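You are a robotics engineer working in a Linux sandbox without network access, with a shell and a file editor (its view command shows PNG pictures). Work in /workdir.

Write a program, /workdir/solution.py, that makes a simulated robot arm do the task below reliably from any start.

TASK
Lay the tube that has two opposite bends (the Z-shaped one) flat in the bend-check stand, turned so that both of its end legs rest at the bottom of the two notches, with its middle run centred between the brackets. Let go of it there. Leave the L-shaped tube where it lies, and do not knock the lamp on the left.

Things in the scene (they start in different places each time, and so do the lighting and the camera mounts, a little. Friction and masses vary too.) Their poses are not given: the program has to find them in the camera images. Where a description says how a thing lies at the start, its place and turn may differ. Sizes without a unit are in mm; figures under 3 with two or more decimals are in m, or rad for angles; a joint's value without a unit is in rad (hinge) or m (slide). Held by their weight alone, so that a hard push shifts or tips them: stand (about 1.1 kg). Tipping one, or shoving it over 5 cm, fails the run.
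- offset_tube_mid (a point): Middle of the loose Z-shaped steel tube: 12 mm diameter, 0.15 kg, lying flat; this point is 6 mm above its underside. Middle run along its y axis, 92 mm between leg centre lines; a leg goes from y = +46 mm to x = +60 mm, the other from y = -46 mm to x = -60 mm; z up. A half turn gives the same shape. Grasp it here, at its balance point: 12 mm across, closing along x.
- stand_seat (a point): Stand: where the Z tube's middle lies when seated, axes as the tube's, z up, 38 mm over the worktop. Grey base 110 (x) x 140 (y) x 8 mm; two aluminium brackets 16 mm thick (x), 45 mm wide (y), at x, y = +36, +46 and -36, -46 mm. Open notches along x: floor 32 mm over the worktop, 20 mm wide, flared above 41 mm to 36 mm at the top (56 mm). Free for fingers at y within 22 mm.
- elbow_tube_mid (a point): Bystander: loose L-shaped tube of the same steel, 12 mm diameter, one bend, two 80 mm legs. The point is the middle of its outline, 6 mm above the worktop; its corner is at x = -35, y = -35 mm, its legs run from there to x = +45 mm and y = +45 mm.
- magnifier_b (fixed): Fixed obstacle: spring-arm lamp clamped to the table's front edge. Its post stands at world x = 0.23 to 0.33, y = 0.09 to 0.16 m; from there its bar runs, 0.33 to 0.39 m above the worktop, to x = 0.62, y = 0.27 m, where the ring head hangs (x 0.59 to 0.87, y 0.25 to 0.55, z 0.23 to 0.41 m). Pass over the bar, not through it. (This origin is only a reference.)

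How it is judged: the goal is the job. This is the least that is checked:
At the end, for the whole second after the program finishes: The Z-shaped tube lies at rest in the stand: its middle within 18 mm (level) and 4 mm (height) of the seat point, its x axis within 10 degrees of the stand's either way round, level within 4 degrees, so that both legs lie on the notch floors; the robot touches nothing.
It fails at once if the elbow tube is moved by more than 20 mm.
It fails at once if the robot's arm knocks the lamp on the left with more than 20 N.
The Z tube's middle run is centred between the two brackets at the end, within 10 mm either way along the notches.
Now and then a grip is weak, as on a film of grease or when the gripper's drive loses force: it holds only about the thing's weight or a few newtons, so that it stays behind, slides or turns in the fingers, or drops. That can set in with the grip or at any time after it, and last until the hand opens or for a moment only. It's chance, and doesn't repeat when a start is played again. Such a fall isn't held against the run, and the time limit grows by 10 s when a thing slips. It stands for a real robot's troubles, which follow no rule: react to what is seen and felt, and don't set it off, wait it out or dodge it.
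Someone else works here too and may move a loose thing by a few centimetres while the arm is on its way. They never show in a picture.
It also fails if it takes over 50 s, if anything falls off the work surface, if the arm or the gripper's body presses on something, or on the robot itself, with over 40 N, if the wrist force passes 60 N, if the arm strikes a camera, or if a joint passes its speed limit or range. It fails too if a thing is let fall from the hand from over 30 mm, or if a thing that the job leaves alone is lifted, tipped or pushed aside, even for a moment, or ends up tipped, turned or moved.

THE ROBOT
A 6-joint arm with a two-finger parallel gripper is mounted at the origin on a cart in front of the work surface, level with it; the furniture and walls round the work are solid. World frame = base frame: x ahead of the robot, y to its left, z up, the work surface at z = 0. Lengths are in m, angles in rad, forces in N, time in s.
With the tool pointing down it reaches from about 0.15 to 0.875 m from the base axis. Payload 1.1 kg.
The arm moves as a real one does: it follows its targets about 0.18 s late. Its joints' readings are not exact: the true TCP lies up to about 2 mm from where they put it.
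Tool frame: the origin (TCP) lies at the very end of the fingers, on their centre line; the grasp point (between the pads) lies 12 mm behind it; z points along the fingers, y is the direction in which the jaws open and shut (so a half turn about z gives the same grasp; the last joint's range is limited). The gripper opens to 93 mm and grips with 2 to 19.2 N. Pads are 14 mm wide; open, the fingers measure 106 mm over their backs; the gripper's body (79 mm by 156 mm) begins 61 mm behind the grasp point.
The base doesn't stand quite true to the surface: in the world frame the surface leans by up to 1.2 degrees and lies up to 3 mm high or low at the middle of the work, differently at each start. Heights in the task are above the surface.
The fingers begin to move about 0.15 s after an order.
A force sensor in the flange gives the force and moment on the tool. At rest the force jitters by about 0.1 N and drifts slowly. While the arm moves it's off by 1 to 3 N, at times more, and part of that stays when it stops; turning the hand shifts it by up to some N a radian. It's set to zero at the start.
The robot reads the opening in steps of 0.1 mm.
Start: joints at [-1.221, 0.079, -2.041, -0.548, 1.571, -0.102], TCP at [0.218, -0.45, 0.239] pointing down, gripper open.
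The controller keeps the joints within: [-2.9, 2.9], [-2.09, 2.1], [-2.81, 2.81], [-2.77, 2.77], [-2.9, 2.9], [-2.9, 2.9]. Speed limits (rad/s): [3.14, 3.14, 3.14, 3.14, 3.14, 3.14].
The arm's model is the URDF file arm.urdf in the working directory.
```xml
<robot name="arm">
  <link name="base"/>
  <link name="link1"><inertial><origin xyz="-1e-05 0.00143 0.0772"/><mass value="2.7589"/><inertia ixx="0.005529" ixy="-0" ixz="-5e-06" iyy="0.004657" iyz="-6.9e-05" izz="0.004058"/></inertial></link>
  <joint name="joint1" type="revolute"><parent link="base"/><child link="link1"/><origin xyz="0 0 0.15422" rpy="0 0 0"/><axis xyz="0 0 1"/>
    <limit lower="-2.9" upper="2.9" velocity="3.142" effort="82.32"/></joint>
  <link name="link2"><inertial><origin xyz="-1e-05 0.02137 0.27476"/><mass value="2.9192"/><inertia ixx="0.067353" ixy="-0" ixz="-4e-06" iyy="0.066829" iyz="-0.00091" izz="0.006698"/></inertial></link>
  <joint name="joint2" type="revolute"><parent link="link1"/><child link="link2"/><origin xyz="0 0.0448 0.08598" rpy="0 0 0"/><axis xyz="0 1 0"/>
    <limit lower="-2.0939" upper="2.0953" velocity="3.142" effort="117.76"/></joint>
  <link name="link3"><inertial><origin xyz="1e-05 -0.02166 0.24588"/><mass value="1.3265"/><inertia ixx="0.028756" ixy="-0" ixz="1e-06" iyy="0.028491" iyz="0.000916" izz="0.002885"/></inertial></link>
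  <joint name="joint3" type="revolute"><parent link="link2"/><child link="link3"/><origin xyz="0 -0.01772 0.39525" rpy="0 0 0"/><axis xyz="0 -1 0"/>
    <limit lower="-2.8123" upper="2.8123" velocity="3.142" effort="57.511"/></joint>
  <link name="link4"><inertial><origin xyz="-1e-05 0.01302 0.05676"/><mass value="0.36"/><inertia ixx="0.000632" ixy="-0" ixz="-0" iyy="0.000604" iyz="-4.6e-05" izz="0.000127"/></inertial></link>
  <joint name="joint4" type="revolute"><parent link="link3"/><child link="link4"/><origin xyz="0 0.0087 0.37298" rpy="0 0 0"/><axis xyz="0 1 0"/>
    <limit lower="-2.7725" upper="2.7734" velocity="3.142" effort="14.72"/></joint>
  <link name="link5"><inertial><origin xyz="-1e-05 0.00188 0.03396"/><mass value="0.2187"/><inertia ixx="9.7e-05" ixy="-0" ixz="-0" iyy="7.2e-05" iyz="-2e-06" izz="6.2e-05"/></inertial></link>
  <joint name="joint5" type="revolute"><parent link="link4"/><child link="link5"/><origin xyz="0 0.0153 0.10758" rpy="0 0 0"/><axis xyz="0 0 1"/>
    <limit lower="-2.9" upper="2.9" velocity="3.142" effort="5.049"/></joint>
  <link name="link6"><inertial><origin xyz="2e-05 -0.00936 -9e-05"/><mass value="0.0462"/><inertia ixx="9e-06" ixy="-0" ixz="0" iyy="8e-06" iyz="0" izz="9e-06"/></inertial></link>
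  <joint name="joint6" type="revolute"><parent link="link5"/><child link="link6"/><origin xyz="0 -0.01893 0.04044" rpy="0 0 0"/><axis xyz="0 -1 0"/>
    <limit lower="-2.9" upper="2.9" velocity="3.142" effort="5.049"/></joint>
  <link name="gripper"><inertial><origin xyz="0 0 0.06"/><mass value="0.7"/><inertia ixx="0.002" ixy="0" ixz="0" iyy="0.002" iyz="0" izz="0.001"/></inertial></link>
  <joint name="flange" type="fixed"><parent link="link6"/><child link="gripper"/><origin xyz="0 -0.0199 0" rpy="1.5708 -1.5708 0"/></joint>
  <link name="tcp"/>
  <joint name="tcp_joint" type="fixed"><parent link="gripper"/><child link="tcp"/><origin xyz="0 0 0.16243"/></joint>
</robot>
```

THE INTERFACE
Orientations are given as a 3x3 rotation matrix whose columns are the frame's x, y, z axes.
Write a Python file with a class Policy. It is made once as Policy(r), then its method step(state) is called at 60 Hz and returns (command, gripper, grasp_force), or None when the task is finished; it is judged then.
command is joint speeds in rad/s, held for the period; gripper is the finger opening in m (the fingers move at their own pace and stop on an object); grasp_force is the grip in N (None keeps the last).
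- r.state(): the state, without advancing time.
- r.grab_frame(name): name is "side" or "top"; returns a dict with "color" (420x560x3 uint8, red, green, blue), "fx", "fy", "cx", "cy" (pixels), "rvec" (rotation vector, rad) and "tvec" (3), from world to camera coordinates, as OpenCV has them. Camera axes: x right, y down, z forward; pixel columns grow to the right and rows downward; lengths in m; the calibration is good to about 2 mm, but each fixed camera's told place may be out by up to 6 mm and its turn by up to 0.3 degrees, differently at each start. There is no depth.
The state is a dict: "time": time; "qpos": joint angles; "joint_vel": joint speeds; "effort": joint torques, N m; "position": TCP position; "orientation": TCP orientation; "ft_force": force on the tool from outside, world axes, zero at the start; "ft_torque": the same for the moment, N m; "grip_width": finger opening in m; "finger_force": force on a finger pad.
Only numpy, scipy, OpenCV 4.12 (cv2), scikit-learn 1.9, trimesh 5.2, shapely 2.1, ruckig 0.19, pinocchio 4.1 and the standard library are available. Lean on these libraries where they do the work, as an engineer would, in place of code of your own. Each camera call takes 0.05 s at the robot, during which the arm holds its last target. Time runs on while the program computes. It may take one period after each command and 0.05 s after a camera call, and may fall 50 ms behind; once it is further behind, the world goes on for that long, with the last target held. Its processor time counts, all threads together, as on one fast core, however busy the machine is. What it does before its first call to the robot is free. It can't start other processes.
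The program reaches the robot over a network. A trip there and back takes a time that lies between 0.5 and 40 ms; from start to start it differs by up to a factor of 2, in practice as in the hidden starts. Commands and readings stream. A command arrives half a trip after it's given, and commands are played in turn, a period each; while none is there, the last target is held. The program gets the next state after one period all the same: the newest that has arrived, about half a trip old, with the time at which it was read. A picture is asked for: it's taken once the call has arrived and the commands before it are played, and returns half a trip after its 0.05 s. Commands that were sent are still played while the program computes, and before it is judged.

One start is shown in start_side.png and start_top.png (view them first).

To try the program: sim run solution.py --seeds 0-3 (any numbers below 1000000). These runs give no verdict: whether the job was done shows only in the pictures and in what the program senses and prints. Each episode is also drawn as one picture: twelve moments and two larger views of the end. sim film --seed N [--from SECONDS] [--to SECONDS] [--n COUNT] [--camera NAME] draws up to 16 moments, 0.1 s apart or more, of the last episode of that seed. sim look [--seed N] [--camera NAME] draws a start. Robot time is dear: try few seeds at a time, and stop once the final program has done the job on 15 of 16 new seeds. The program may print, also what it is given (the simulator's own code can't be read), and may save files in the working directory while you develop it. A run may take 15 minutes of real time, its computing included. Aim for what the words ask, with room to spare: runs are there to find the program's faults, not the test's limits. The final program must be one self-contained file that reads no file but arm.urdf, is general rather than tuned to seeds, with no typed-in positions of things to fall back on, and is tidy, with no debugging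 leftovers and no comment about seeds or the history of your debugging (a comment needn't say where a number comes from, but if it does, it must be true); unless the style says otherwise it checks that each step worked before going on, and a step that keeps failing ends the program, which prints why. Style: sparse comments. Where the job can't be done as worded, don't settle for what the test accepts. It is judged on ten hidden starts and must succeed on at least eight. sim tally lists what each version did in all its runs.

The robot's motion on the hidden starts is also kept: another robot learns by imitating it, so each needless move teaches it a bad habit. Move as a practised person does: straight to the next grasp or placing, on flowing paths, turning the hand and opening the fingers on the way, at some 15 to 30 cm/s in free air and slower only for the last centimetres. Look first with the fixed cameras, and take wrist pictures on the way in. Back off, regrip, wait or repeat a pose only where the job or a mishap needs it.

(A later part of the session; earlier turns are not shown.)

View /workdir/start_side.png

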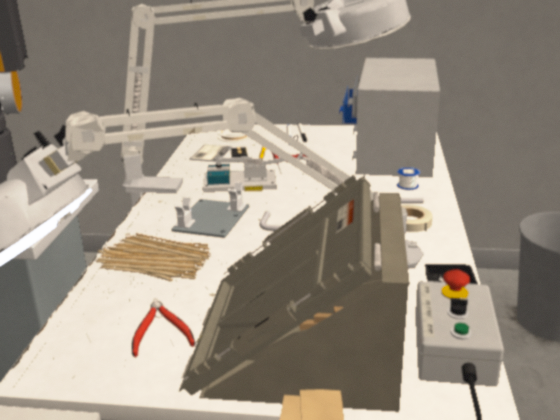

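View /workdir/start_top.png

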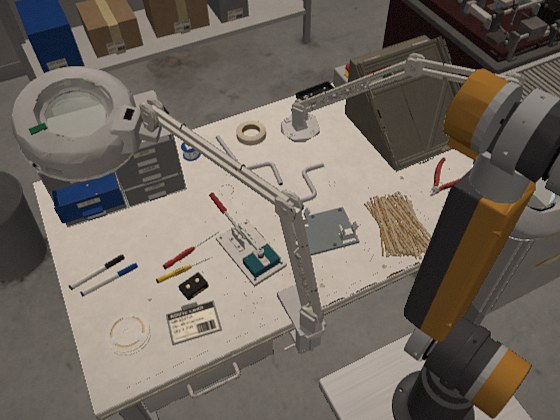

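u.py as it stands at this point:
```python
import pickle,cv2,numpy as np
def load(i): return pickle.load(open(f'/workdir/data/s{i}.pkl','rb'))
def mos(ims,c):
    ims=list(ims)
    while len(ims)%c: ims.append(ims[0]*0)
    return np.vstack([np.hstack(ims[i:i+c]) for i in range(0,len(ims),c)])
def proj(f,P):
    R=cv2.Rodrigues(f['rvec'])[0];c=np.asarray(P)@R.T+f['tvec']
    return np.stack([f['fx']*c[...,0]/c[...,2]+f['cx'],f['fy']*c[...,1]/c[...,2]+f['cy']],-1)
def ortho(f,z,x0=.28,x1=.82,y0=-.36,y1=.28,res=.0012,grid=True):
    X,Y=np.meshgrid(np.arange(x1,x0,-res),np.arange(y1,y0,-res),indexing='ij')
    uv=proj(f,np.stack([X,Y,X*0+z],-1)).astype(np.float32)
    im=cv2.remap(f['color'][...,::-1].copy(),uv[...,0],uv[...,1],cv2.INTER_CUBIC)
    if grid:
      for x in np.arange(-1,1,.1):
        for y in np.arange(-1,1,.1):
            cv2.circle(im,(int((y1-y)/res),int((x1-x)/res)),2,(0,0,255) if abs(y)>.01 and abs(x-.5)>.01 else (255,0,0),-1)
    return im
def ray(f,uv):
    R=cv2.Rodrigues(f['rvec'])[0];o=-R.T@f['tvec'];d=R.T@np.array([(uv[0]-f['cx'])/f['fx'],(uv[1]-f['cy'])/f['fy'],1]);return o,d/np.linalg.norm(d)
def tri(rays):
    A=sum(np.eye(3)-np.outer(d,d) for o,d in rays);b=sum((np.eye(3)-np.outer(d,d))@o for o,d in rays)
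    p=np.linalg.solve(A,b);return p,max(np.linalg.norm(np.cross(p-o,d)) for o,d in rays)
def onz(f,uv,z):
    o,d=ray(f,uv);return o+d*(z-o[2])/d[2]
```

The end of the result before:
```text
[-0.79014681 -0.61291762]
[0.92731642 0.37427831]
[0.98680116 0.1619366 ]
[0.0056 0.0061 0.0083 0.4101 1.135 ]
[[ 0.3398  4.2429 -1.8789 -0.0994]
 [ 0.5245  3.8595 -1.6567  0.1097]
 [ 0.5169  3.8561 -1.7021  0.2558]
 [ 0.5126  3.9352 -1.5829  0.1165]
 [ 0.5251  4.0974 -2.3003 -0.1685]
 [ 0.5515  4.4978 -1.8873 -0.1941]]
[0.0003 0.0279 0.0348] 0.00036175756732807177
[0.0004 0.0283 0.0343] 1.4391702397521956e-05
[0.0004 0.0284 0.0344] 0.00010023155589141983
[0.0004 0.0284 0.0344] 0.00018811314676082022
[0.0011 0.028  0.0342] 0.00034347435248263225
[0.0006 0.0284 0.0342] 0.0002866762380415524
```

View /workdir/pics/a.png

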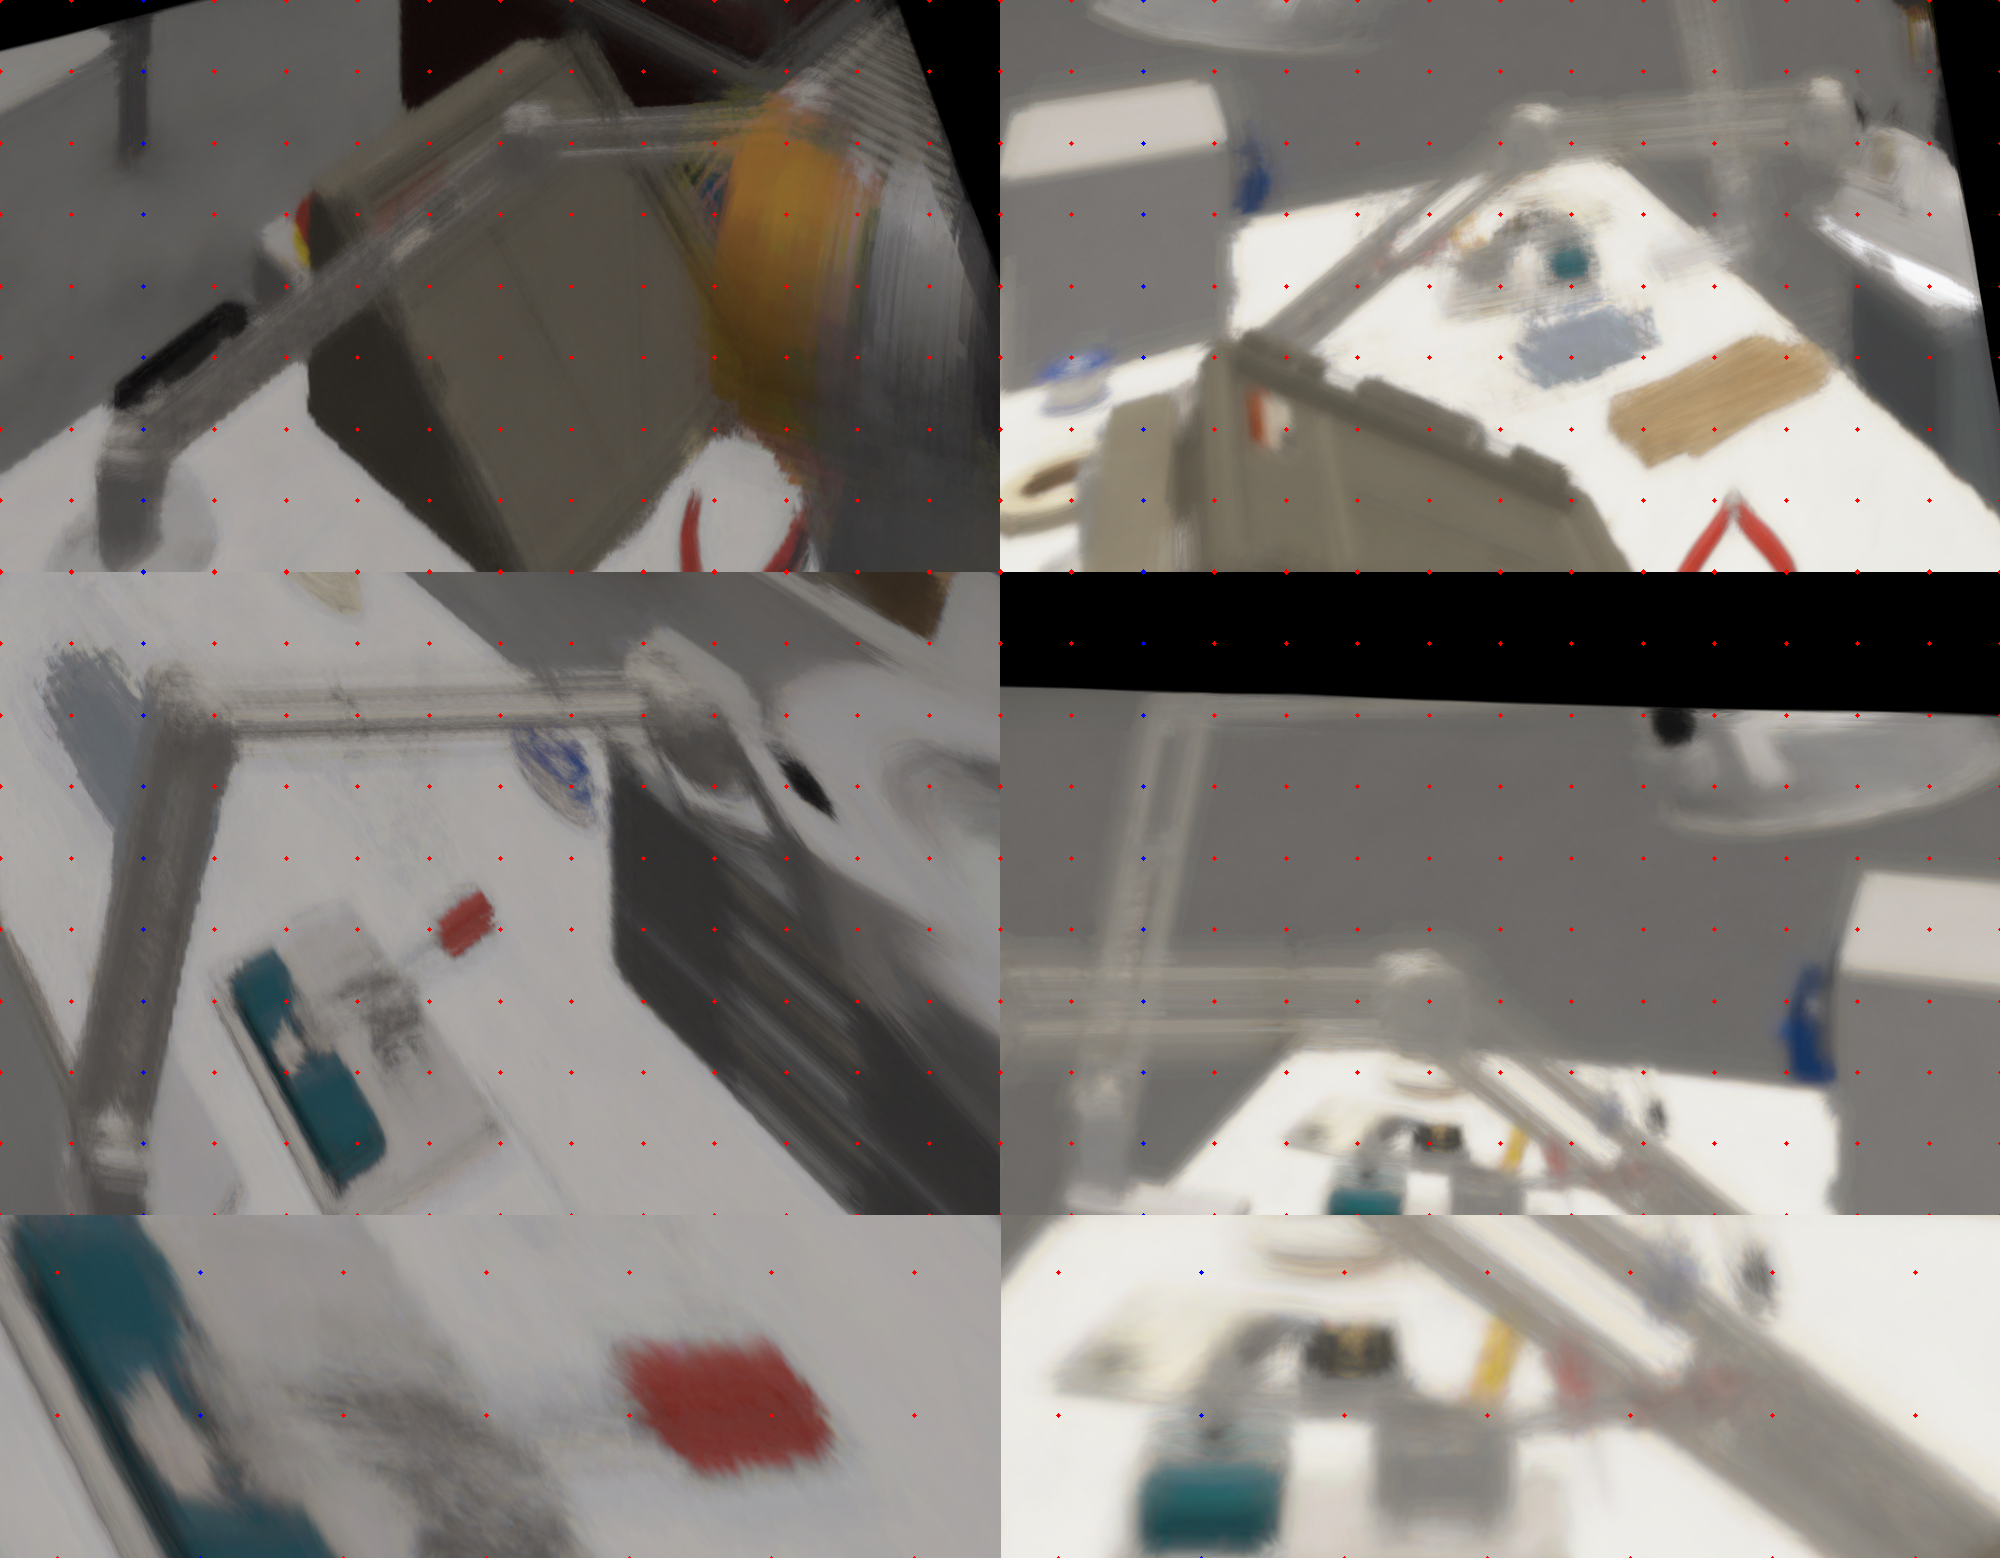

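```bash
cd /workdir; cat > solution.py <<'E'
"""Lay the Z-shaped tube in the bend-check stand.

Poses are (x, y, z, yaw, pitch, roll). The hand's pose is that of the TCP, with
zero angles for fingers straight down and closing along world y.
"""
import copy
from collections import deque
from itertools import product

import cv2
import numpy as np
import pinocchio as pin
from scipy import fft
from scipy.interpolate import BSpline
from scipy.optimize import differential_evolution, least_squares
from scipy.spatial import ConvexHull
from scipy.spatial.distance import cdist

cv2.setNumThreads(1)

DT = 1 / 60
EXPOSURE = 0.05
CRUISE, ACCEL, CREEP = 0.28, 0.7, 0.02
TURN_RADIUS = 0.18
OPEN, GRIP = 0.036, 19.0
MARGIN = 0.025
ATTEMPTS = 4

TUBE_R = 0.006
SEAT_Z = 0.038
PLATE = np.array(list(product((-0.055, 0.055), (-0.07, 0.07), (0, 0.008))))
BRACKET_HALF = np.array([0.008, 0.0225, 0.028])
BRACKET_AT = np.array([[0.036, 0.046, 0.028], [-0.036, -0.046, 0.028]])
BRACKETS = BRACKET_AT[:, None] + BRACKET_HALF * list(product((-1, 1), repeat=3))
WORK_AREA = (0.33, 0.82, -0.30, 0.27)

# Fixed furniture, each piece the convex hull of its points grown by a radius.
LEFT_LAMP = [
    ([(0.257, 0.119, 0.06), (0.308, 0.139, 0.355)], 0.021),
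    ([(0.308, 0.139, 0.357), (0.614, 0.263, 0.362)], 0.0155),
    ([(0.300, 0.136, 0.360), (0.312, 0.141, 0.352)], 0.024),
]
FURNITURE = [
    ([(0.792, -0.140, 0.0), (0.792, -0.140, 0.08)], 0.024),  # right lamp
    ([(0.796, -0.137, 0.095), (0.581, -0.304, 0.312)], 0.012),
    ([(0.779, -0.150, 0.068), (0.568, -0.313, 0.282)], 0.012),
    ([(0.573, -0.310, 0.300), (0.413, -0.434, 0.305)], 0.028),
    ([(0.435, 0.149, 0.052), (0.632, 0.180, 0.059)], 0.008),  # toggle clamp
    ([(0.43, 0.148, 0.015), (0.52, 0.163, 0.015)], 0.035),
    ([(x, y, z) for x, z in ((0.53, 0), (0.53, 0.035), (0.755, 0.205), (0.79, 0.2), (0.79, 0))
      for y in (-0.286, -0.56)], 0.0),  # tool case
    (list(product((0.735, 0.88), (0.218, 0.5), (0, 0.2))), 0.0),  # drawers
]
LEFT_LAMP_BOUNDS = [
    (list(product((0.23, 0.33), (0.09, 0.16), (0, 0.39))), 0.0),
    ([(0.30, 0.135, 0.36), (0.62, 0.27, 0.36)], 0.03),
    (list(product((0.59, 0.87), (0.25, 0.55), (0.23, 0.41))), 0.0),
]
OVER_RIGHT_LAMP = [(0.25, -0.32, 0.335), (0.39, -0.17, 0.26)]

# Robot capsules: (joint, end, end, radius), and the hand's in the tool frame.
ARM_CAPSULES = [
    (2, (0, 0.021, 0.08), (0, 0.021, 0.31), 0.052),
    (2, (0, 0.035, 0.395), (0, -0.04, 0.395), 0.056),
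    (3, (0, -0.022, 0.06), (0, -0.022, 0.33), 0.038),
    (4, (0, 0.012, 0), (0, -0.045, 0), 0.04),
    (4, (0, 0.015, 0.03), (0, 0.015, 0.11), 0.025),
    (6, (0, 0.035, 0), (0, -0.02, 0), 0.023),
]
HAND_CAPSULES = [
    *[((0, -0.055, z), (0, 0.055, z), 0.025) for z in (-0.098, -0.118, -0.138)],
    *[((x, -0.07, -0.081), (x, 0.07, -0.081), 0.008) for x in (-0.014, 0.014)],
    ((-0.03, 0, -0.085), (-0.046, 0, -0.085), 0.02),
]
WRIST_CAP = np.array([0.0004, 0.0283, 0.0343])  # the orange cap, in link 5
WRIST_CAP_AREA = {"top": 1.29e-3, "side": 1.06e-3}
DOWN = np.diag([1.0, -1.0, -1.0])


class Failure(Exception):
    pass


def se3(pose):
    return pin.SE3(pin.rpy.rpyToMatrix(*pose[:2:-1]), np.array(pose[:3], float))


def as_pose(frame):
    return np.r_[frame.translation, pin.rpy.matrixToRpy(frame.rotation)[::-1]]


def placed(points, pose):
    return points @ pin.rpy.rpyToMatrix(*pose[:2:-1]).T + pose[:3]


def raised(pose, dz, dx=0.0, dy=0.0):
    return pose + (dx, dy, dz, 0, 0, 0)


def wrapped(angle, period=2 * np.pi):
    return (angle + period / 2) % period - period / 2


def unit(vectors):
    return vectors / np.linalg.norm(vectors, axis=-1, keepdims=True)


def arc_length(points):
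    return np.r_[0, np.cumsum(np.linalg.norm(np.diff(points, axis=0), axis=1))]


def interpolate(at, knots, points):
    return np.stack([np.interp(at, knots, column) for column in points.T], -1)


def centre_line(*corners, bend=0.015):
    corners = np.array([(x, y, 0.0) for x, y in corners])
    points = [corners[0]]
    for before, corner, after in zip(corners, corners[1:], corners[2:]):
        a, b = unit(before - corner), unit(after - corner)
        points += [corner + bend * (a * (1 - np.sin(t)) + b * (1 - np.cos(t)))
                   for t in np.linspace(0, np.pi / 2, 6)]
    points = np.array(points + [corners[-1]])
    s = arc_length(points)
    return interpolate(np.linspace(0.002, s[-1] - 0.002, int(s[-1] / 0.004)), s, points)


Z_TUBE = centre_line((-0.06, -0.046), (0, -0.046), (0, 0.046), (0.06, 0.046))
L_TUBE = centre_line((0.045, -0.035), (-0.035, -0.035), (-0.035, 0.045))
STRAIGHT_TUBE = centre_line((-0.068, 0), (0.068, 0))


def spheres(a, b, radius):
    count = 2 + int(np.linalg.norm(np.subtract(a, b)) / (1.2 * radius))
    return np.c_[np.linspace(a, b, count), np.full(count, radius)]


def disc(size):
    return cv2.getStructuringElement(cv2.MORPH_ELLIPSE, (size, size))


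class Arm:
    def __init__(self):
        self.model = pin.buildModelFromUrdf("arm.urdf")
        self.data = self.model.createData()
        self.tcp = self.model.getFrameId("tcp")
        self.links = [(joint, spheres(*capsule)) for joint, *capsule in ARM_CAPSULES]
        self.hand = np.vstack([spheres(*capsule) for capsule in HAND_CAPSULES])
        self.finger = spheres((0, 0.004, -0.006), (0, 0.007, -0.07), 0.008)

    def tool(self, q):
        pin.framesForwardKinematics(self.model, self.data, q)
        return self.data.oMf[self.tcp]

    def pose(self, q):
        tool = self.tool(q)
        pose = as_pose(pin.SE3(tool.rotation @ DOWN, tool.translation))
        pose[3] = q[0] - q[5] + wrapped(pose[3] - q[0] + q[5])
        return pose

    def solve(self, pose, q):
        goal = se3(pose)
        for _ in range(30):
            tool = self.tool(q)
            error = np.r_[goal.translation - tool.translation,
                          pin.log3(goal.rotation @ DOWN @ tool.rotation.T)]
            if np.abs(error).max() < 1e-5:
                return q
            jacobian = pin.computeFrameJacobian(self.model, self.data, q, self.tcp,
                                                pin.LOCAL_WORLD_ALIGNED)
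            step = np.linalg.solve(jacobian, error)
            q = q + step / max(1, np.abs(step).max() / 0.5)
        return None

    def cap(self, q):
        self.tool(q)
        return self.data.oMi[5].act(WRIST_CAP)

    def body(self, q, width):
        """Rows of (x, y, z, radius) that cover the robot."""
        finger = self.finger + (0, width / 2, 0, 0)
        parts = [(self.tool(q), np.vstack([self.hand, finger, finger * (1, -1, 1, 1)]))]
        parts += [(self.data.oMi[joint], balls) for joint, balls in self.links]
        return np.vstack([np.c_[balls[:, :3] @ frame.rotation.T + frame.translation, balls[:, 3]]
                          for frame, balls in parts])


# ---------------------------------------------------------------- seeing

TABLE_CONTRAST = 0.07
EDGE_STEPS = np.arange(-7, 6.1, 0.5)


class Camera:
    """A fixed camera, its told pose corrected by sightings of the wrist cap."""

    def __init__(self, name, frame):
        self.name = name
        self.shape = frame["color"].shape[:2]
        self.rotation = cv2.Rodrigues(np.asarray(frame["rvec"], float))[0]
        self.translation = np.asarray(frame["tvec"], float)
        self.focal = np.array([frame["fx"], frame["fy"]])
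        self.centre = np.array([frame["cx"], frame["cy"]])
        self.shift, self.weight = np.zeros(2), 0.0
        x0, x1, y0, y1 = WORK_AREA
        table = self.project(np.array(list(product(np.arange(x0, x1, 0.012),
                                                   np.arange(y0, y1, 0.012), [0.0]))))
        self.blocked = self.mask(FURNITURE, 4)
        self.table = table.round().astype(int)[self.sample(self.blocked, table, 1) == 0]
        rows, columns = np.indices(self.shape)
        self.basis = np.dstack([np.ones(self.shape), columns / 500, rows / 500]).astype(np.float32)

    def project(self, points):
        local = points @ self.rotation.T + self.translation
        return local[..., :2] / local[..., 2:] * self.focal + self.centre + self.shift

    def scale(self, points):
        return self.focal[0] / (points @ self.rotation[2] + self.translation[2])

    @staticmethod
    def sample(image, pixels, outside=0):
        flat = pixels.reshape(-1, pixels.shape[-2], 2).astype(np.float32)
        values = cv2.remap(image, flat, None, cv2.INTER_LINEAR, borderValue=outside)
        return values.reshape(pixels.shape[:-1])

    def mask(self, pieces, margin):
        mask = np.zeros(self.shape, np.uint8)
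        turn = np.linspace(0, 2 * np.pi, 16, endpoint=False)
        ring = np.c_[np.cos(turn), np.sin(turn)]
        for points, radius in pieces:
            points = np.array(points, float)
            size = radius * self.scale(points) + margin
            rim = self.project(points)[:, None] + size[:, None, None] * ring
            hull = cv2.convexHull((rim.reshape(-1, 2) * 8).astype(np.int32))
            cv2.fillConvexPoly(mask, hull, 1, shift=3)
        return mask

    def mask_left_lamp(self, contrast):
        """The lamp crosses the tubes, so its outline is matched to the picture."""
        reach = 8
        body = self.mask(LEFT_LAMP, 0)
        rim = 2.0 * body - cv2.erode(body, disc(5)) - cv2.dilate(body, disc(5))
        x, y, w, h = cv2.boundingRect(cv2.dilate(body, disc(5)))
        solid = np.pad(np.clip(contrast / 0.15, 0, 1), reach)
        match = cv2.matchTemplate(solid[y:y + h + 2 * reach, x:x + w + 2 * reach],
                                  rim[y:y + h, x:x + w].astype(np.float32), cv2.TM_CCORR)
        offset = np.array(np.unravel_index(match.argmax(), match.shape)) - reach
        self.blocked |= np.roll(self.mask(LEFT_LAMP, 1), offset, (0, 1))

    def calibrate(self, color, cap, weight):
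        expected = self.project(cap)
        patch = cv2.getRectSubPix(color, (61, 61), tuple(expected.round())).astype(float)
        orange = (patch[..., 0] - patch[..., 2]) / (patch[..., 0] + 10) > 0.42
        _, _, stats, centres = cv2.connectedComponentsWithStats(orange.astype(np.uint8))
        area = WRIST_CAP_AREA[self.name] * self.scale(cap) ** 2
        for blob, centre in zip(stats[1:], centres[1:]):
            error = centre - 30 + expected.round() - expected
            if abs(blob[cv2.CC_STAT_AREA] / area - 1) < 0.16 and np.linalg.norm(error) < 11:
                self.weight += weight
                self.shift = self.shift + error * weight / self.weight
                return


class View:
    """One picture, as contrast against the bare worktop."""

    def __init__(self, camera, color, robot):
        self.camera = camera
        u, v = camera.table.T
        samples, basis = color[v, u].astype(np.float32), camera.basis[v, u]
        level = samples.sum(1)
        bare = np.abs(level / np.percentile(level, 75) - 1) < 0.06
        for _ in range(2):
            light = np.linalg.lstsq(basis[bare], samples[bare], rcond=None)[0]
            bare = np.abs(samples / (basis @ light) - 1).max(1) < 0.04
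        self.ratio = color / cv2.transform(camera.basis, light.T)
        self.contrast = self.departure(np.ones_like(self.ratio))
        self.robot = np.zeros(camera.shape, np.uint8)
        sizes = robot[:, 3] * camera.scale(robot[:, :3]) + (3 if camera.weight else 6)
        for (x, y), size in zip(camera.project(robot[:, :3]), sizes):
            cv2.circle(self.robot, (round(x), round(y)), round(size), 1, -1)

    @property
    def hidden(self):
        return self.camera.blocked | self.robot

    def departure(self, ratio):
        red, green, blue = cv2.split(cv2.absdiff(self.ratio, ratio))
        return np.maximum(np.maximum(red, green), blue)

    def changes(self, earlier):
        """The same picture with contrast only where it differs from all the earlier ones."""
        view = copy.copy(self)
        for old in earlier:
            change = cv2.GaussianBlur(self.departure(old.ratio), (3, 3), 0.6)
            view.contrast = np.minimum(view.contrast, np.where(old.robot, 1, change))
        return view

    def vacated(self, points):
        """How many of the points are plainly seen to be bare worktop."""
        pixels = self.camera.project(points)
        nearby = pixels[:, None] + [(0, 0), (1, 0), (-1, 0), (0, 1), (0, -1)]
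        bare = self.camera.sample(self.contrast, nearby, 1).max(1) < TABLE_CONTRAST
        return int((bare & (self.camera.sample(self.hidden, pixels, 1) == 0)).sum())

    def evidence(self, unknown=0):
        """+1 on thin things, -1 on background, 0 where it can't be told."""
        clear = 1 - (self.hidden | unknown)
        thing = np.clip((self.contrast / TABLE_CONTRAST - 1) * 2, -1, 1)
        solid = (thing > 0).astype(np.uint8) & clear
        wide = cv2.morphologyEx(solid, cv2.MORPH_OPEN, disc(11 if self.camera.name == "top" else 15))
        return thing * clear * (1 - cv2.dilate(wide, disc(3)))

    def edges(self, pixels, normals, reach):
        """Distance along each outward normal to where the background begins, NaN if unseen."""
        rays = pixels[:, None] + EDGE_STEPS[:, None] * normals[:, None]
        profile = self.camera.sample(self.contrast, rays)
        hidden = self.camera.sample(self.hidden, rays, 1) > 0
        solid = (profile > TABLE_CONTRAST) | hidden
        found = np.full(len(pixels), np.nan)
        ends = solid[:, 1:-3] & solid[:, :-4] & ~(solid[:, 2:-2] | solid[:, 3:-1] | solid[:, 4:])
        depth = 4 if self.camera.name == "top" else 7
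        for i in np.flatnonzero(ends.any(1)):
            choices = np.flatnonzero(ends[i]) + 1
            last = choices[np.abs(EDGE_STEPS[choices]).argmin()]
            first = max(last - depth, 0)
            if hidden[i, first:last + 1].any():
                continue
            half = profile[i, first:last + 1].max() / 2
            k = np.flatnonzero(profile[i, :last + 2] >= half)[-1]
            drop = max(profile[i, k] - profile[i, k + 1], 1e-6)
            found[i] = EDGE_STEPS[k] + 0.5 * min((profile[i, k] - half) / drop, 1)
        return np.where(np.abs(found) <= reach, found, np.nan)


def tube_outline(camera, pose):
    """Model points, their outward normals in the picture, and the edge's distance in pixels."""
    world = placed(Z_TUBE, pose)
    normals = unit(np.gradient(camera.project(world), axis=0))[:, ::-1] * (1, -1)
    return np.vstack([Z_TUBE] * 2), np.vstack([normals, -normals]), np.tile(TUBE_R * camera.scale(world), 2)


def stand_outline(camera, pose):
    corners = camera.project(placed(PLATE, pose))
    hull = cv2.convexHull(corners.astype(np.float32), returnPoints=False)[:, 0]
    points, normals = [], []
    for a, b in zip(hull, np.roll(hull, -1)):
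        count = int(np.linalg.norm(PLATE[a] - PLATE[b]) / 0.005)
        points += list(np.linspace(PLATE[a], PLATE[b], count)[1:-1])
        normals += [unit(corners[b] - corners[a])[::-1] * (1, -1)] * max(count - 2, 0)
    points, normals = np.array(points), np.array(normals)
    brackets = camera.mask([(placed(b, pose), 0) for b in BRACKETS], 3)
    free = camera.sample(brackets, camera.project(placed(points, pose))) == 0
    return points[free], normals[free], np.zeros(free.sum())


def fit_outline(outline, prior, spread, views, reaches=(4, 2.5, 1.5)):
    """Refine a pose on silhouette edges. Returns it with the number of edges that agree."""
    step = np.zeros(6)
    for reach in reaches:
        pose, matches = prior + step * spread, []
        for view in views:
            points, normals, radii = outline(view.camera, pose)
            centres = view.camera.project(placed(points, pose))
            found = view.edges(centres + radii[:, None] * normals, normals, reach)
            ok = ~np.isnan(found)
            matches.append((view.camera, points[ok], normals[ok], ((centres * normals).sum(1) + found)[ok]))

        def residuals(x):
            misses = [(camera.project(placed(points, prior + x * spread)) * normals).sum(1) - target
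                      for camera, points, normals, target in matches]
            return np.concatenate(misses + [x])

        fit = least_squares(residuals, step, loss="soft_l1", f_scale=0.6, xtol=1e-2, ftol=1e-2)
        step = fit.x
    return prior + step * spread, int((np.abs(fit.fun[:-6]) < 1).sum())


class Matcher:
    """Slides flat shapes over a plan view of the worktop at every turn."""

    CELL, HALF = 0.003, 32

    def __init__(self):
        x0, x1, y0, y1 = WORK_AREA
        self.grid = np.stack(np.meshgrid(np.arange(x0, x1, self.CELL), np.arange(y0, y1, self.CELL),
                                         [0.0], indexing="ij"), -1)[:, :, 0]
        self.size = [fft.next_fast_len(n + self.HALF, real=True) for n in self.grid.shape[:2]]
        axis = np.arange(-self.HALF, self.HALF + 1) * self.CELL
        self.cells = np.array(list(product(axis, axis, [0.0])))
        self.stand = self.spectra(self.plate_kernel, np.pi)
        self.tubes = [(line, self.spectra(self.tube_kernel(line), period)) for line, period in
                      ((Z_TUBE, np.pi), (L_TUBE, 2 * np.pi), (STRAIGHT_TUBE, np.pi))]

    @staticmethod
    def plate_kernel(points):
        outside = (np.abs(points[:, :2]) - PLATE[-1, :2]).max(1)
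        return np.select([outside < -0.009, outside < 0, outside < 0.009], [0.5, 1, -0.7], 0)

    def tube_kernel(self, line):
        area = 2 * 0.0045 / self.CELL ** 2
        return lambda points: np.clip((0.006 - cdist(points, line).min(1)) / 0.003, 0, 1) / area

    def spectra(self, kernel, period):
        turns = np.arange(0, period - 1e-6, np.radians(4))
        kernels = [kernel(placed(self.cells, np.array([0, 0, 0, -turn, 0, 0]))) for turn in turns]
        kernels = np.array(kernels, np.float32).reshape(len(turns), 2 * self.HALF + 1, -1)
        return turns, fft.rfft2(kernels[:, ::-1, ::-1], self.size)

    def plan_view(self, camera, image, z):
        return camera.sample(image.astype(np.float32), camera.project(self.grid + (0, 0, z)))

    def peaks(self, plan, spectra, z, count):
        turns, kernels = spectra
        rows, columns = plan.shape
        scores = fft.irfft2(kernels * fft.rfft2(plan, self.size), self.size)
        scores = scores[:, self.HALF:self.HALF + rows, self.HALF:self.HALF + columns]
        best = scores.reshape(len(turns), -1).max(1)
        found = []
        for _ in range(count):
            k = best.argmax()
            i, j = np.unravel_index(scores[k].argmax(), plan.shape)
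            found.append((best[k], np.r_[self.grid[i, j, :2], z, turns[k], 0, 0]))
            for near in np.arange(k - 3, k + 4) % len(turns):
                scores[near, max(i - 3, 0):i + 4, max(j - 3, 0):j + 4] = -np.inf
                best[near] = scores[near].max()
        return found

    def find_stand(self, views, z):
        plan = 0
        for view in views:
            red, green, blue = cv2.split(view.ratio)
            plate = (green < 0.82) & (green > 0.3) & (blue > 0.98 * red) & (red > 0.7 * green)
            votes = (plate * 1.0 - (view.contrast < TABLE_CONTRAST)) * (1 - view.hidden)
            plan = plan + self.plan_view(view.camera, votes, z + 0.006)
        return self.peaks(plan, self.stand, z, 1)[0][1]

    def find_tube(self, views, stand):
        """The Z pose that, with the other two tubes, explains most; and its length in sight."""
        z = stand[2] + TUBE_R
        plan = 0
        for view in views:
            covered = view.camera.mask([(placed(part, stand), 0) for part in (PLATE, *BRACKETS)], 3)
            seen = self.plan_view(view.camera, view.evidence(covered), z)
            plan = plan + seen * (1 - np.abs(plan)) * (1 if view.camera.name == "top" else 0.5)
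        kinds = []
        for line, spectra in self.tubes:
            peaks = self.peaks(plan, spectra, z, 12)
            kinds.append([(score, pose, placed(line[::2], pose)) for score, pose in peaks])

        def clash(these, those):
            return np.array([[(cdist(a[2], b[2]).min(1) < 0.008).sum() for b in those] for a in these])

        zs, ls, straights = kinds
        z_score, l_score, s_score = (np.array([c[0] for c in kind]) for kind in kinds)
        with_l = np.pad(l_score - 0.03 * clash(zs, ls), ((0, 0), (0, 1)))
        with_s = np.pad(s_score - 0.03 * clash(zs, straights), ((0, 0), (0, 1)))
        between = np.pad(0.03 * clash(ls, straights), (0, 1))
        total = z_score + (with_l[:, :, None] + with_s[:, None] - between).max((1, 2))
        score, pose, _ = zs[total.argmax()]
        return pose, score


def search_in_space(views, around):
    """The Z pose, at any tilt, that best covers the evidence near a place."""
    maps = [(view.camera, cv2.GaussianBlur(view.evidence(), (0, 0), 1.5)) for view in views]
    line = Z_TUBE[::2]

    def cost(poses):
        yaw, pitch, roll = poses[3:]
        cy, sy, cp, sp, cr, sr = (f(a) for a in (yaw, pitch, roll) for f in (np.cos, np.sin))
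        x_axis = np.c_[cy * cp, sy * cp, -sp]
        y_axis = np.c_[cy * sp * sr - sy * cr, sy * sp * sr + cy * cr, cp * sr]
        points = poses[:3].T[:, None] + line[:, :1] * x_axis[:, None] + line[:, 1:2] * y_axis[:, None]
        sunk = np.maximum(around[2] + 0.003 - points[..., 2].min(1), 0)
        return 50 * sunk - sum(camera.sample(votes, camera.project(points)).mean(1) for camera, votes in maps)

    low, high = around - (0.07, 0.07, -0.004, 1.0, 0.7, 0.7), around + (0.07, 0.07, 0.065, 1.0, 0.7, 0.7)
    result = differential_evolution(cost, list(zip(low, high)), popsize=40, maxiter=150, tol=0.01,
                                    strategy="randtobest1bin", recombination=0.9, vectorized=True,
                                    updating="deferred", polish=False, rng=0)
    return result.x, -result.fun


# ---------------------------------------------------------------- planning


class Path:
    """A smooth curve drawn towards its control poses, run with eased speed."""

    def __init__(self, controls, end_speed=0.0):
        degree = min(3, len(controls) - 1)
        knots = np.r_[[0] * degree, np.linspace(0, 1, len(controls) - degree + 1), [1] * degree]
        self.poses = BSpline(knots, np.array(controls), degree)(np.linspace(0, 1, 300))
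        self.s = arc_length(self.poses * np.repeat([1, TURN_RADIUS], 3))
        self.end_speed = end_speed
        self.done = self.speed = 0.0
        self.braking = False

    @property
    def left(self):
        return self.s[-1] - self.done

    def at(self, s):
        return interpolate(s, self.s, self.poses)

    def advance(self):
        easing = max(self.end_speed, 0.012) + 4 * self.left
        wanted = 0 if self.braking else min(CRUISE, easing, np.sqrt(self.end_speed ** 2 + 2 * ACCEL * self.left))
        self.speed += np.clip(wanted - self.speed, -2 * ACCEL * DT, ACCEL * DT)
        self.done = min(self.done + self.speed * DT, self.s[-1])
        return self.at(self.done)


class Planner:
    CELL = 0.005
    LOW, HIGH = np.array([0.1, -0.5, -0.01]), np.array([0.9, 0.4, 0.55])

    def __init__(self, arm):
        self.arm = arm
        axes = [np.arange(a, b, self.CELL, dtype=np.float32) for a, b in zip(self.LOW, self.HIGH)]
        grid = np.stack(np.meshgrid(*axes, indexing="ij"), -1)
        self.field = np.full(grid.shape[:3], np.inf, np.float32)
        for points, radius in FURNITURE + LEFT_LAMP_BOUNDS:
            points = np.array(points, np.float32)
            if len(points) == 2:
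                span, offset = points[1] - points[0], grid - points[0]
                along = np.clip(offset @ span / (span @ span), 0, 1)
                distance = np.linalg.norm(offset - along[..., None] * span, axis=-1)
            else:
                faces = np.unique(ConvexHull(points).equations.round(5), axis=0).astype(np.float32)
                distance = (grid @ faces[:, :3].T + faces[:, 3]).max(-1)
            self.field = np.minimum(self.field, distance - radius)

    def crowding(self, poses, stand, held=None):
        """How far robot and load intrude on the margin round obstacles; inf if out of reach."""
        q = np.array([0, 0.4, -1.7, -0.5, np.pi / 2, 0])
        q[0] = np.arctan2(poses[0][1], poses[0][0])
        q[5] = q[0] - poses[0][3]
        to_stand, total = se3(stand), 0.0
        for pose in poses:
            q = self.arm.solve(pose, q)
            if q is None or (np.abs(q) > self.arm.model.upperPositionLimit - 0.12).any():
                return np.inf
            balls = self.arm.body(q, OPEN if held is None else 2 * TUBE_R)
            if held is not None:
                load = placed(Z_TUBE[::2], as_pose(se3(pose) * held))
                balls = np.vstack([balls, np.c_[load, np.full(len(load), TUBE_R)]])
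            cells = np.clip(((balls[:, :3] - self.LOW) / self.CELL).round().astype(int), 0,
                            np.array(self.field.shape) - 1)
            local = (balls[:, :3] - to_stand.translation) @ to_stand.rotation
            beyond = np.maximum(np.abs(local[:, None] - BRACKET_AT) - BRACKET_HALF, 0)
            brackets = 2 * (np.linalg.norm(beyond, axis=2).min(1) - balls[:, 3])
            gap = min((self.field[tuple(cells.T)] - balls[:, 3]).min(), brackets.min())
            total += max(1 - gap / MARGIN, 0) ** 2
        return total

    def best_path(self, options, stand, held=None, skip=(0.0, 0.0), end_speed=0.0):
        best = (np.inf, None)
        for rank, controls in enumerate(options):
            if best[0] <= 0.01 * rank:
                break
            path = Path(controls, end_speed)
            along = np.arange(skip[0], path.s[-1] - skip[1], 0.02)
            cost = self.crowding(path.at(along), stand, held) if len(along) else 0.0
            if cost + 0.01 * rank < best[0]:
                best = (cost + 0.01 * rank, path)
        if best[1] is None:
            raise Failure("no path within the arm's reach")
        return best[1]

    def seating(self, hand, held, stand):
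        """Cost and hand pose for the better of the two ways round to lay the tube."""
        options = []
        for turn in (0, np.pi):
            seat = np.r_[stand[:2], stand[2] + SEAT_Z, stand[3] + turn, 0, 0]
            pose = as_pose(se3(seat) * held.inverse())
            pose[3] = hand[3] + wrapped(pose[3] - hand[3])
            crowding = self.crowding([pose, raised(pose, 0.05)], stand)
            options.append((crowding + 0.03 * abs(pose[3] - hand[3]), pose))
        return min(options, key=lambda option: option[0])

    def grip_for(self, hand, tube, stand):
        """Half turn and lean of the hand that keep it clear at both ends of the job."""
        best = (np.inf, None)
        for lean, turn in product(np.radians([0, 10, -10, 18, -18, 26, -26, 34, -34]), (0, np.pi)):
            if best[0] <= 0.5 * abs(lean):
                break
            pose = grasp_pose(tube, (turn, lean), hand[3])
            cost = 0.5 * abs(lean) + 0.015 * abs(pose[3] - hand[3])
            cost += self.crowding([pose, raised(pose, 0.025)], stand)
            cost += self.seating(pose, se3(pose).inverse() * se3(tube), stand)[0]
            if cost < best[0]:
                best = (cost, (turn, lean))
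        if best[1] is None:
            raise Failure("the tube is out of reach")
        return best[1]

    def reach(self, hand, goal, stand):
        lead, skip = [hand], 0.0
        if hand[1] < OVER_RIGHT_LAMP[0][1]:
            lead.append(raised(hand, 0.075))
            lead += [np.r_[point, hand[3:] + share * (goal[3:] - hand[3:])]
                     for point, share in zip(OVER_RIGHT_LAMP, (0.1, 0.7))]
            skip = 0.25
        drop = min(lead[-1][2] - goal[2], 0.15)
        options = [lead + [raised(goal, share * drop, dx, dy), raised(goal, min(0.045, 0.6 * drop)),
                           raised(goal, min(0.02, 0.3 * drop)), goal]
                   for dx, dy in sidesteps() for share in (0.85, 0.5)]
        return self.best_path(options, stand, skip=(skip, 0.0), end_speed=CREEP)

    def carry(self, hand, goal, stand, held):
        """From the grasp to just above the notches."""
        options = []
        for (dx, dy), rise in product(sidesteps(), (0.085, 0.03)):
            level = max(goal[2] + 0.035, hand[2] + 0.04)
            away = raised(hand, min(rise, level - hand[2]), dx, dy)
            between = np.r_[(away[:2] + goal[:2]) / 2, level, 0.3 * hand[3:] + 0.7 * goal[3:]]
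            options.append([hand, raised(hand, 0.025), away, between,
                            np.r_[goal[:2], level, goal[3:]], raised(goal, 0.012), goal])
        return self.best_path(options, stand, held, skip=(0.015, 0.01), end_speed=2 * CREEP)

    def withdraw(self, hand, height, stand):
        options = [[hand, raised(hand, min(0.03, height / 2)), raised(hand, height, dx, dy)]
                   for dx, dy in sidesteps()]
        return self.best_path(options, stand)


def sidesteps():
    turns = np.radians([180, 135, 90, 225, 270, 45])
    return [(0.0, 0.0)] + [(r * np.cos(t), r * np.sin(t)) for r in (0.045, 0.09) for t in turns]


def grasp_pose(tube, grip, near_yaw):
    """The hand on the middle run, its fingertips level with the tube's underside."""
    turn, lean = grip
    run = se3(tube).rotation[:, 1] * np.cos(turn)
    yaw = near_yaw + wrapped(np.arctan2(run[1], run[0]) - near_yaw)
    pose = np.r_[tube[:3], yaw, lean, 0]
    pose[:3] -= se3(pose).rotation[:, 2] * (TUBE_R - 0.007 * abs(np.sin(lean)))
    return pose


# ---------------------------------------------------------------- acting

STAND_SPREAD = np.array([0.01, 0.01, 0.004, 0.1, 0.003, 0.003])
FLAT_SPREAD = np.array([0.01, 0.01, 0.001, 0.1, 0.003, 0.003])
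TILTED_SPREAD = np.array([0.01, 0.01, 0.005, 0.1, 0.1, 0.1])
PLATE_FACE = np.array(list(product(np.linspace(-0.047, 0.047, 9), np.linspace(-0.062, 0.062, 11), [0.008])))


class Policy:
    def __init__(self, r):
        self.robot = r
        self.arm = Arm()
        self.planner = Planner(self.arm)
        self.matcher = Matcher()
        self.cameras = {}
        self.first, self.latest, self.empty = {}, {}, {}
        self.forces = deque(maxlen=14)
        self.width = None
        self.job = self.run()

    def step(self, state):
        self.state = state
        self.forces.append(np.array(state["ft_force"]))
        try:
            return next(self.job, None)
        except Failure as failure:
            print(f"Stopped: {failure}.")
            return None

    def report(self, text):
        print(f"{self.state['time']:5.1f} s: {text}")

    def run(self):
        self.q = np.array(self.state["qpos"])
        self.hand = self.arm.pose(self.q)
        self.width = self.state["grip_width"]
        self.survey()
        for _ in range(ATTEMPTS):
            mishap = yield from self.pick()
            if not mishap:
                mishap = yield from self.place()
            if mishap:
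                self.report(mishap)
            yield from self.withdraw()
            self.find_again()
            if self.seated():
                self.report("the tube lies in the stand")
                return
        raise Failure(f"the tube is not in the stand after {ATTEMPTS} attempts")

    # -- looking

    def look(self, name):
        frame = self.robot.grab_frame(name)
        state = self.robot.state()
        q = state["qpos"] - EXPOSURE * np.array(state["joint_vel"])
        if name not in self.cameras:
            self.cameras[name] = Camera(name, frame)
        camera = self.cameras[name]
        cap = self.arm.cap(q)
        if cap[1] > WORK_AREA[2]:
            speed = np.linalg.norm(self.arm.cap(state["qpos"]) - cap) / EXPOSURE
            camera.calibrate(frame["color"], cap, 1 / (1 + (speed / 0.1) ** 2))
        view = self.latest[name] = View(camera, frame["color"], self.arm.body(q, state["grip_width"]))
        return view

    def survey(self):
        self.first = {name: self.look(name) for name in ("top", "side")}
        top = self.first["top"]
        top.camera.mask_left_lamp(top.contrast)
        self.stand_views = dict(self.first)
        self.stand = self.matcher.find_stand(self.first.values(), 0.0)
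        self.find_flat([top])

    def find_flat(self, views):
        tube, in_sight = self.matcher.find_tube(views, self.stand)
        if in_sight < 0.04:
            raise Failure("the Z tube is not to be seen")
        self.tube, self.tube_views, self.flat = tube, views, True
        self.fit_tube()

    def fit_tube(self, table=None):
        prior, spread = self.tube.copy(), TILTED_SPREAD
        if self.flat:
            prior[2] = (self.stand[2] if table is None else table) + TUBE_R
            spread = FLAT_SPREAD * (1, 1, 1 if table is None else 0.1, 1, 1, 1)
        self.tube, _ = fit_outline(tube_outline, prior, spread, self.tube_views)

    def fit_stand(self):
        self.stand, edges = fit_outline(stand_outline, self.stand * (1, 1, 1, 1, 0, 0), STAND_SPREAD,
                                        self.stand_views.values(), (6, 3, 1.5))
        if edges < 20:
            raise Failure("the stand is not to be seen")

    def stand_moved(self, view):
        """Checks the stand against a new picture and follows it if it has gone."""
        if view.vacated(placed(PLATE_FACE, self.stand)) < 4:
            return False
        other = self.look("top" if view.camera.name == "side" else "side")
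        self.stand_views = {v.camera.name: v for v in (view, other)}
        self.empty = dict(self.stand_views)
        self.stand = self.matcher.find_stand([view, other], self.stand[2])
        self.fit_stand()
        self.report("the stand has been moved")
        return True

    def tube_moved(self, view):
        return view.vacated(placed(Z_TUBE, self.tube)) >= 5

    def find_again(self):
        """Locates the tube after the hand has left it: in the stand, on the worktop or askew."""
        views = [self.look(name) for name in ("top", "side")]
        fresh = [view.changes([self.first[name], self.empty.get(name, self.first[name])])
                 for name, view in zip(("top", "side"), views)]
        self.stand_views = {view.camera.name: view for view in views}
        seat = raised(self.stand, SEAT_Z) * (1, 1, 1, 1, 0, 0)
        tube, edges = fit_outline(tube_outline, seat, FLAT_SPREAD * (1, 1, 3, 1, 5, 5), fresh)
        if edges >= 30:
            self.tube, self.tube_views, self.flat = tube, fresh, False
            return
        self.find_flat(views)

    def seated(self):
        x, y, z, yaw, pitch, roll = as_pose(se3(self.stand * (1, 1, 1, 1, 0, 0)).inverse() * se3(self.tube))
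        return (abs(x) < 0.007 and abs(y) < 0.008 and abs(z - SEAT_Z) < 0.005
                and abs(wrapped(yaw, np.pi)) < 0.14 and max(abs(pitch), abs(roll)) < 0.09)

    # -- moving

    def move(self, pose):
        q = self.arm.solve(pose, self.q)
        if q is None:
            raise Failure("a pose is out of reach")
        speeds = (q - self.q) / DT
        speeds /= max(1, np.abs(speeds).max() / 2.6)
        self.q, self.hand = self.q + speeds * DT, pose
        return speeds, self.width, GRIP

    def hold(self, seconds):
        for _ in range(round(seconds / DT)):
            yield self.move(self.hand)

    def start(self, path):
        self.path = path
        self.trim, self.trim_stage, self.trim_goal = np.zeros((3, 6))

    def aim(self, goal):
        self.trim_goal = goal - self.path.poses[-1]

    def advance(self):
        self.trim_stage = self.trim_stage + 0.22 * (self.trim_goal - self.trim_stage)
        self.trim = self.trim + 0.22 * (self.trim_stage - self.trim)
        return self.move(self.path.advance() + self.trim)

    def follow(self, until=0.0, alarm=lambda: False):
        """Runs the path until so much is left; True if the alarm stopped it first."""
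        while self.path.left > until:
            if alarm():
                yield from self.brake()
                return True
            yield self.advance()
        return False

    def brake(self):
        self.path.braking = True
        while self.path.speed > 0 and self.path.left > 0:
            yield self.advance()

    def measured(self):
        return self.arm.pose(np.array(self.state["qpos"]))

    def push(self, base):
        return np.mean(list(self.forces)[-2:], axis=0) - base

    def ease_off(self, pose):
        start = self.hand
        for share in (0.5, 0.85, 1):
            yield self.move(start + share * (pose - start))

    def withdraw(self):
        self.width = OPEN
        self.start(self.planner.withdraw(self.hand, max(self.stand[2] + 0.11 - self.hand[2], 0.02), self.stand))
        yield from self.follow()

    # -- the job

    def approach(self):
        """Brings the open fingers round the tube, looking on the way; False if it has gone."""
        grip = self.planner.grip_for(self.hand, self.tube, self.stand)
        goal = grasp_pose(self.tube, grip, self.hand[3])
        self.start(self.planner.reach(self.hand, raised(goal, 0.006), self.stand))
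        self.width = OPEN
        for left, name in ((0.19, "side"), (0.11, "top"), (0.04, "top")):
            if self.path.left < left:
                continue
            yield from self.follow(left)
            view = self.look(name)
            if name == "side":
                continue
            if self.tube_moved(view):
                yield from self.brake()
                return False
            self.fit_stand()
            yield self.advance()
            self.fit_tube()
            self.aim(raised(grasp_pose(self.tube, grip, goal[3]), 0.006))
        yield from self.follow()
        return True

    def pick(self):
        for _ in range(ATTEMPTS):
            if (yield from self.approach()):
                break
            self.report("the tube has been moved")
            if self.hand[2] < self.stand[2] + 0.06:
                yield from self.withdraw()
            self.find_flat([self.look("top"), self.look("side")])
        else:
            raise Failure("the tube keeps moving")

        level = self.hand[2] - 0.006
        base = np.median(self.forces, axis=0)
        while self.push(base)[2] < 2.5:
            if self.hand[2] < level - (0.014 if self.flat else 0.001):
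                if self.flat:
                    raise Failure("no worktop was felt under the tube")
                break
            yield self.move(raised(self.hand, -CREEP * DT))
        if self.flat:
            touch = self.measured()[2]
            yield from self.ease_off(raised(self.hand, touch + 0.0008 - self.hand[2]))
            if touch > level + 0.0075:
                return "the fingers came down on something"

        self.width = 0.0
        yield from self.hold(0.1)
        for name in ("side", "top"):
            self.empty[name] = self.look(name)
        self.stand_moved(self.empty["side"])
        self.fit_stand()
        self.fit_tube(touch - 0.007 * abs(np.sin(self.hand[4])) if self.flat else None)
        for _ in range(60):
            if self.state["finger_force"] > 0.8 * GRIP:
                break
            yield from self.hold(DT)
        if not self.holding():
            return "the grip missed the tube"
        self.held = self.centred_in_fingers()
        return None

    def centred_in_fingers(self):
        """The tube in the hand's frame once the pads have centred and squared it."""
        hand = se3(self.measured())
        held = hand.inverse() * se3(self.tube * (1, 1, 1, 1, not self.flat, not self.flat))
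        run = held.rotation[:, 1]
        square = pin.Quaternion.FromTwoVectors(run, unit(run * (1, 0, 1))).matrix()
        return pin.SE3(square @ held.rotation, held.translation * (1, 0, 1))

    def holding(self):
        return 0.008 < self.state["grip_width"] < 0.016

    def place(self):
        for _ in range(ATTEMPTS):
            seat = self.planner.seating(self.hand, self.held, self.stand)[1]
            self.start(self.planner.carry(self.hand, raised(seat, 0.028), self.stand, self.held))
            if (yield from self.follow(0.045, lambda: not self.holding())):
                return "the tube slipped from the fingers"
            if self.stand_moved(self.look("side")):
                continue
            if (yield from self.follow(0.0, lambda: not self.holding())):
                return "the tube slipped from the fingers"
            above = yield from self.lower_into_notches(seat)
            if not self.holding():
                return "the tube slipped from the fingers"
            if above < 0.012:
                self.width = OPEN
                for _ in range(40):
                    if self.state["grip_width"] > 0.018:
                        break
                    yield from self.hold(DT)
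                return None
            self.report("the tube caught on the stand")
        raise Failure("the tube does not go into the notches")

    def lower_into_notches(self, seat):
        """Lowers until the legs bear, giving way to the flares; returns the height left."""
        base = np.median(self.forces, axis=0)
        across = se3(self.stand).rotation[:, 1]
        while self.holding() and self.hand[2] > seat[2] - 0.012:
            push = self.push(base)
            if push[2] > 4:
                break
            side = push @ across
            give = np.clip(0.008 * (side - np.clip(side, -1.5, 1.5)), -CREEP, CREEP) * across * DT
            speed = np.interp(self.hand[2] - seat[2], (0.002, 0.012), (CREEP, 2 * CREEP))
            yield self.move(raised(self.hand, -speed * DT, *give[:2]))
        touch = self.measured()[2]
        yield from self.ease_off(raised(self.hand, touch - self.hand[2]))
        return touch - seat[2]
E
cat > off.py <<'E'
import sys,time
from u import *
import solution as S
np.set_printoptions(precision=4,suppress=True,linewidth=170)
class R:
    def grab_frame(s,n): return s.d[n]
    def state(s): return s.d['st']
r=R();t=time.time();P=S.Policy(r);print('init',time.time()-t)
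ims=[];ev=[]
seeds=[int(a) for a in sys.argv[1:]] or range(32)
for i in seeds:
    r.d=load(i);P.cameras={};P.state=r.d['st'];t=time.process_time();P.survey();t1=time.process_time()
    hand=P.arm.pose(P.state['qpos']);g=P.planner.grip_for(hand,P.tube,P.stand);goal=S.grasp_pose(P.tube,g,hand[3]);path=P.planner.reach(hand,S.raised(goal,.006),P.stand);t2=time.process_time()
    held=S.se3(goal).inverse()*S.se3(P.tube);c,seat=P.planner.seating(goal,held,P.stand);cp=P.planner.carry(goal,S.raised(seat,.028),P.stand,held);t3=time.process_time()
    gap=lambda ps,h=None:25*(1-np.sqrt(max(P.planner.crowding([p],P.stand,h) for p in ps)))
    print(i,P.tube[:4],P.stand[:4],'lean %d yaw %.1f>%.1f'%(np.degrees(g[1]),goal[3],seat[3]),'sight %.3f'%P.matcher.find_tube([P.first['top']],P.stand)[1],'gap %.0f %.0f %.0f %.0f'%(gap([goal]),gap([seat]),gap(path.at(np.arange(0,path.s[-1],.01))),gap(cp.at(np.arange(0,cp.s[-1],.005)),held)),'t %.2f %.2f %.2f'%(t1-t,t2-t1,t3-t2))
    v=P.first['top'];k=3;im=cv2.resize(r.d['top']['color'][...,::-1],None,fx=k,fy=k,interpolation=cv2.INTER_CUBIC)
    for p in v.camera.project(S.placed(S.Z_TUBE,P.tube)):cv2.circle(im,tuple(((p+.5)*k).astype(int)),1,(0,0,255),-1)
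    for p in v.camera.project(S.placed(S.PLATE,P.stand)):cv2.circle(im,tuple(((p+.5)*k).astype(int)),2,(0,255,0),-1)
    cv2.drawContours(im,cv2.findContours(cv2.resize(v.hidden,None,fx=k,fy=k,interpolation=0),1,1)[0],-1,(255,255,0),1)
    ims.append(im[120*k:270*k,200*k:365*k])
for j in range(0,len(ims),16):cv2.imwrite(f'pics/o{j//16}.png',mos(ims[j:j+16],4))
E
OMP_NUM_THREADS=1 python off.py
```

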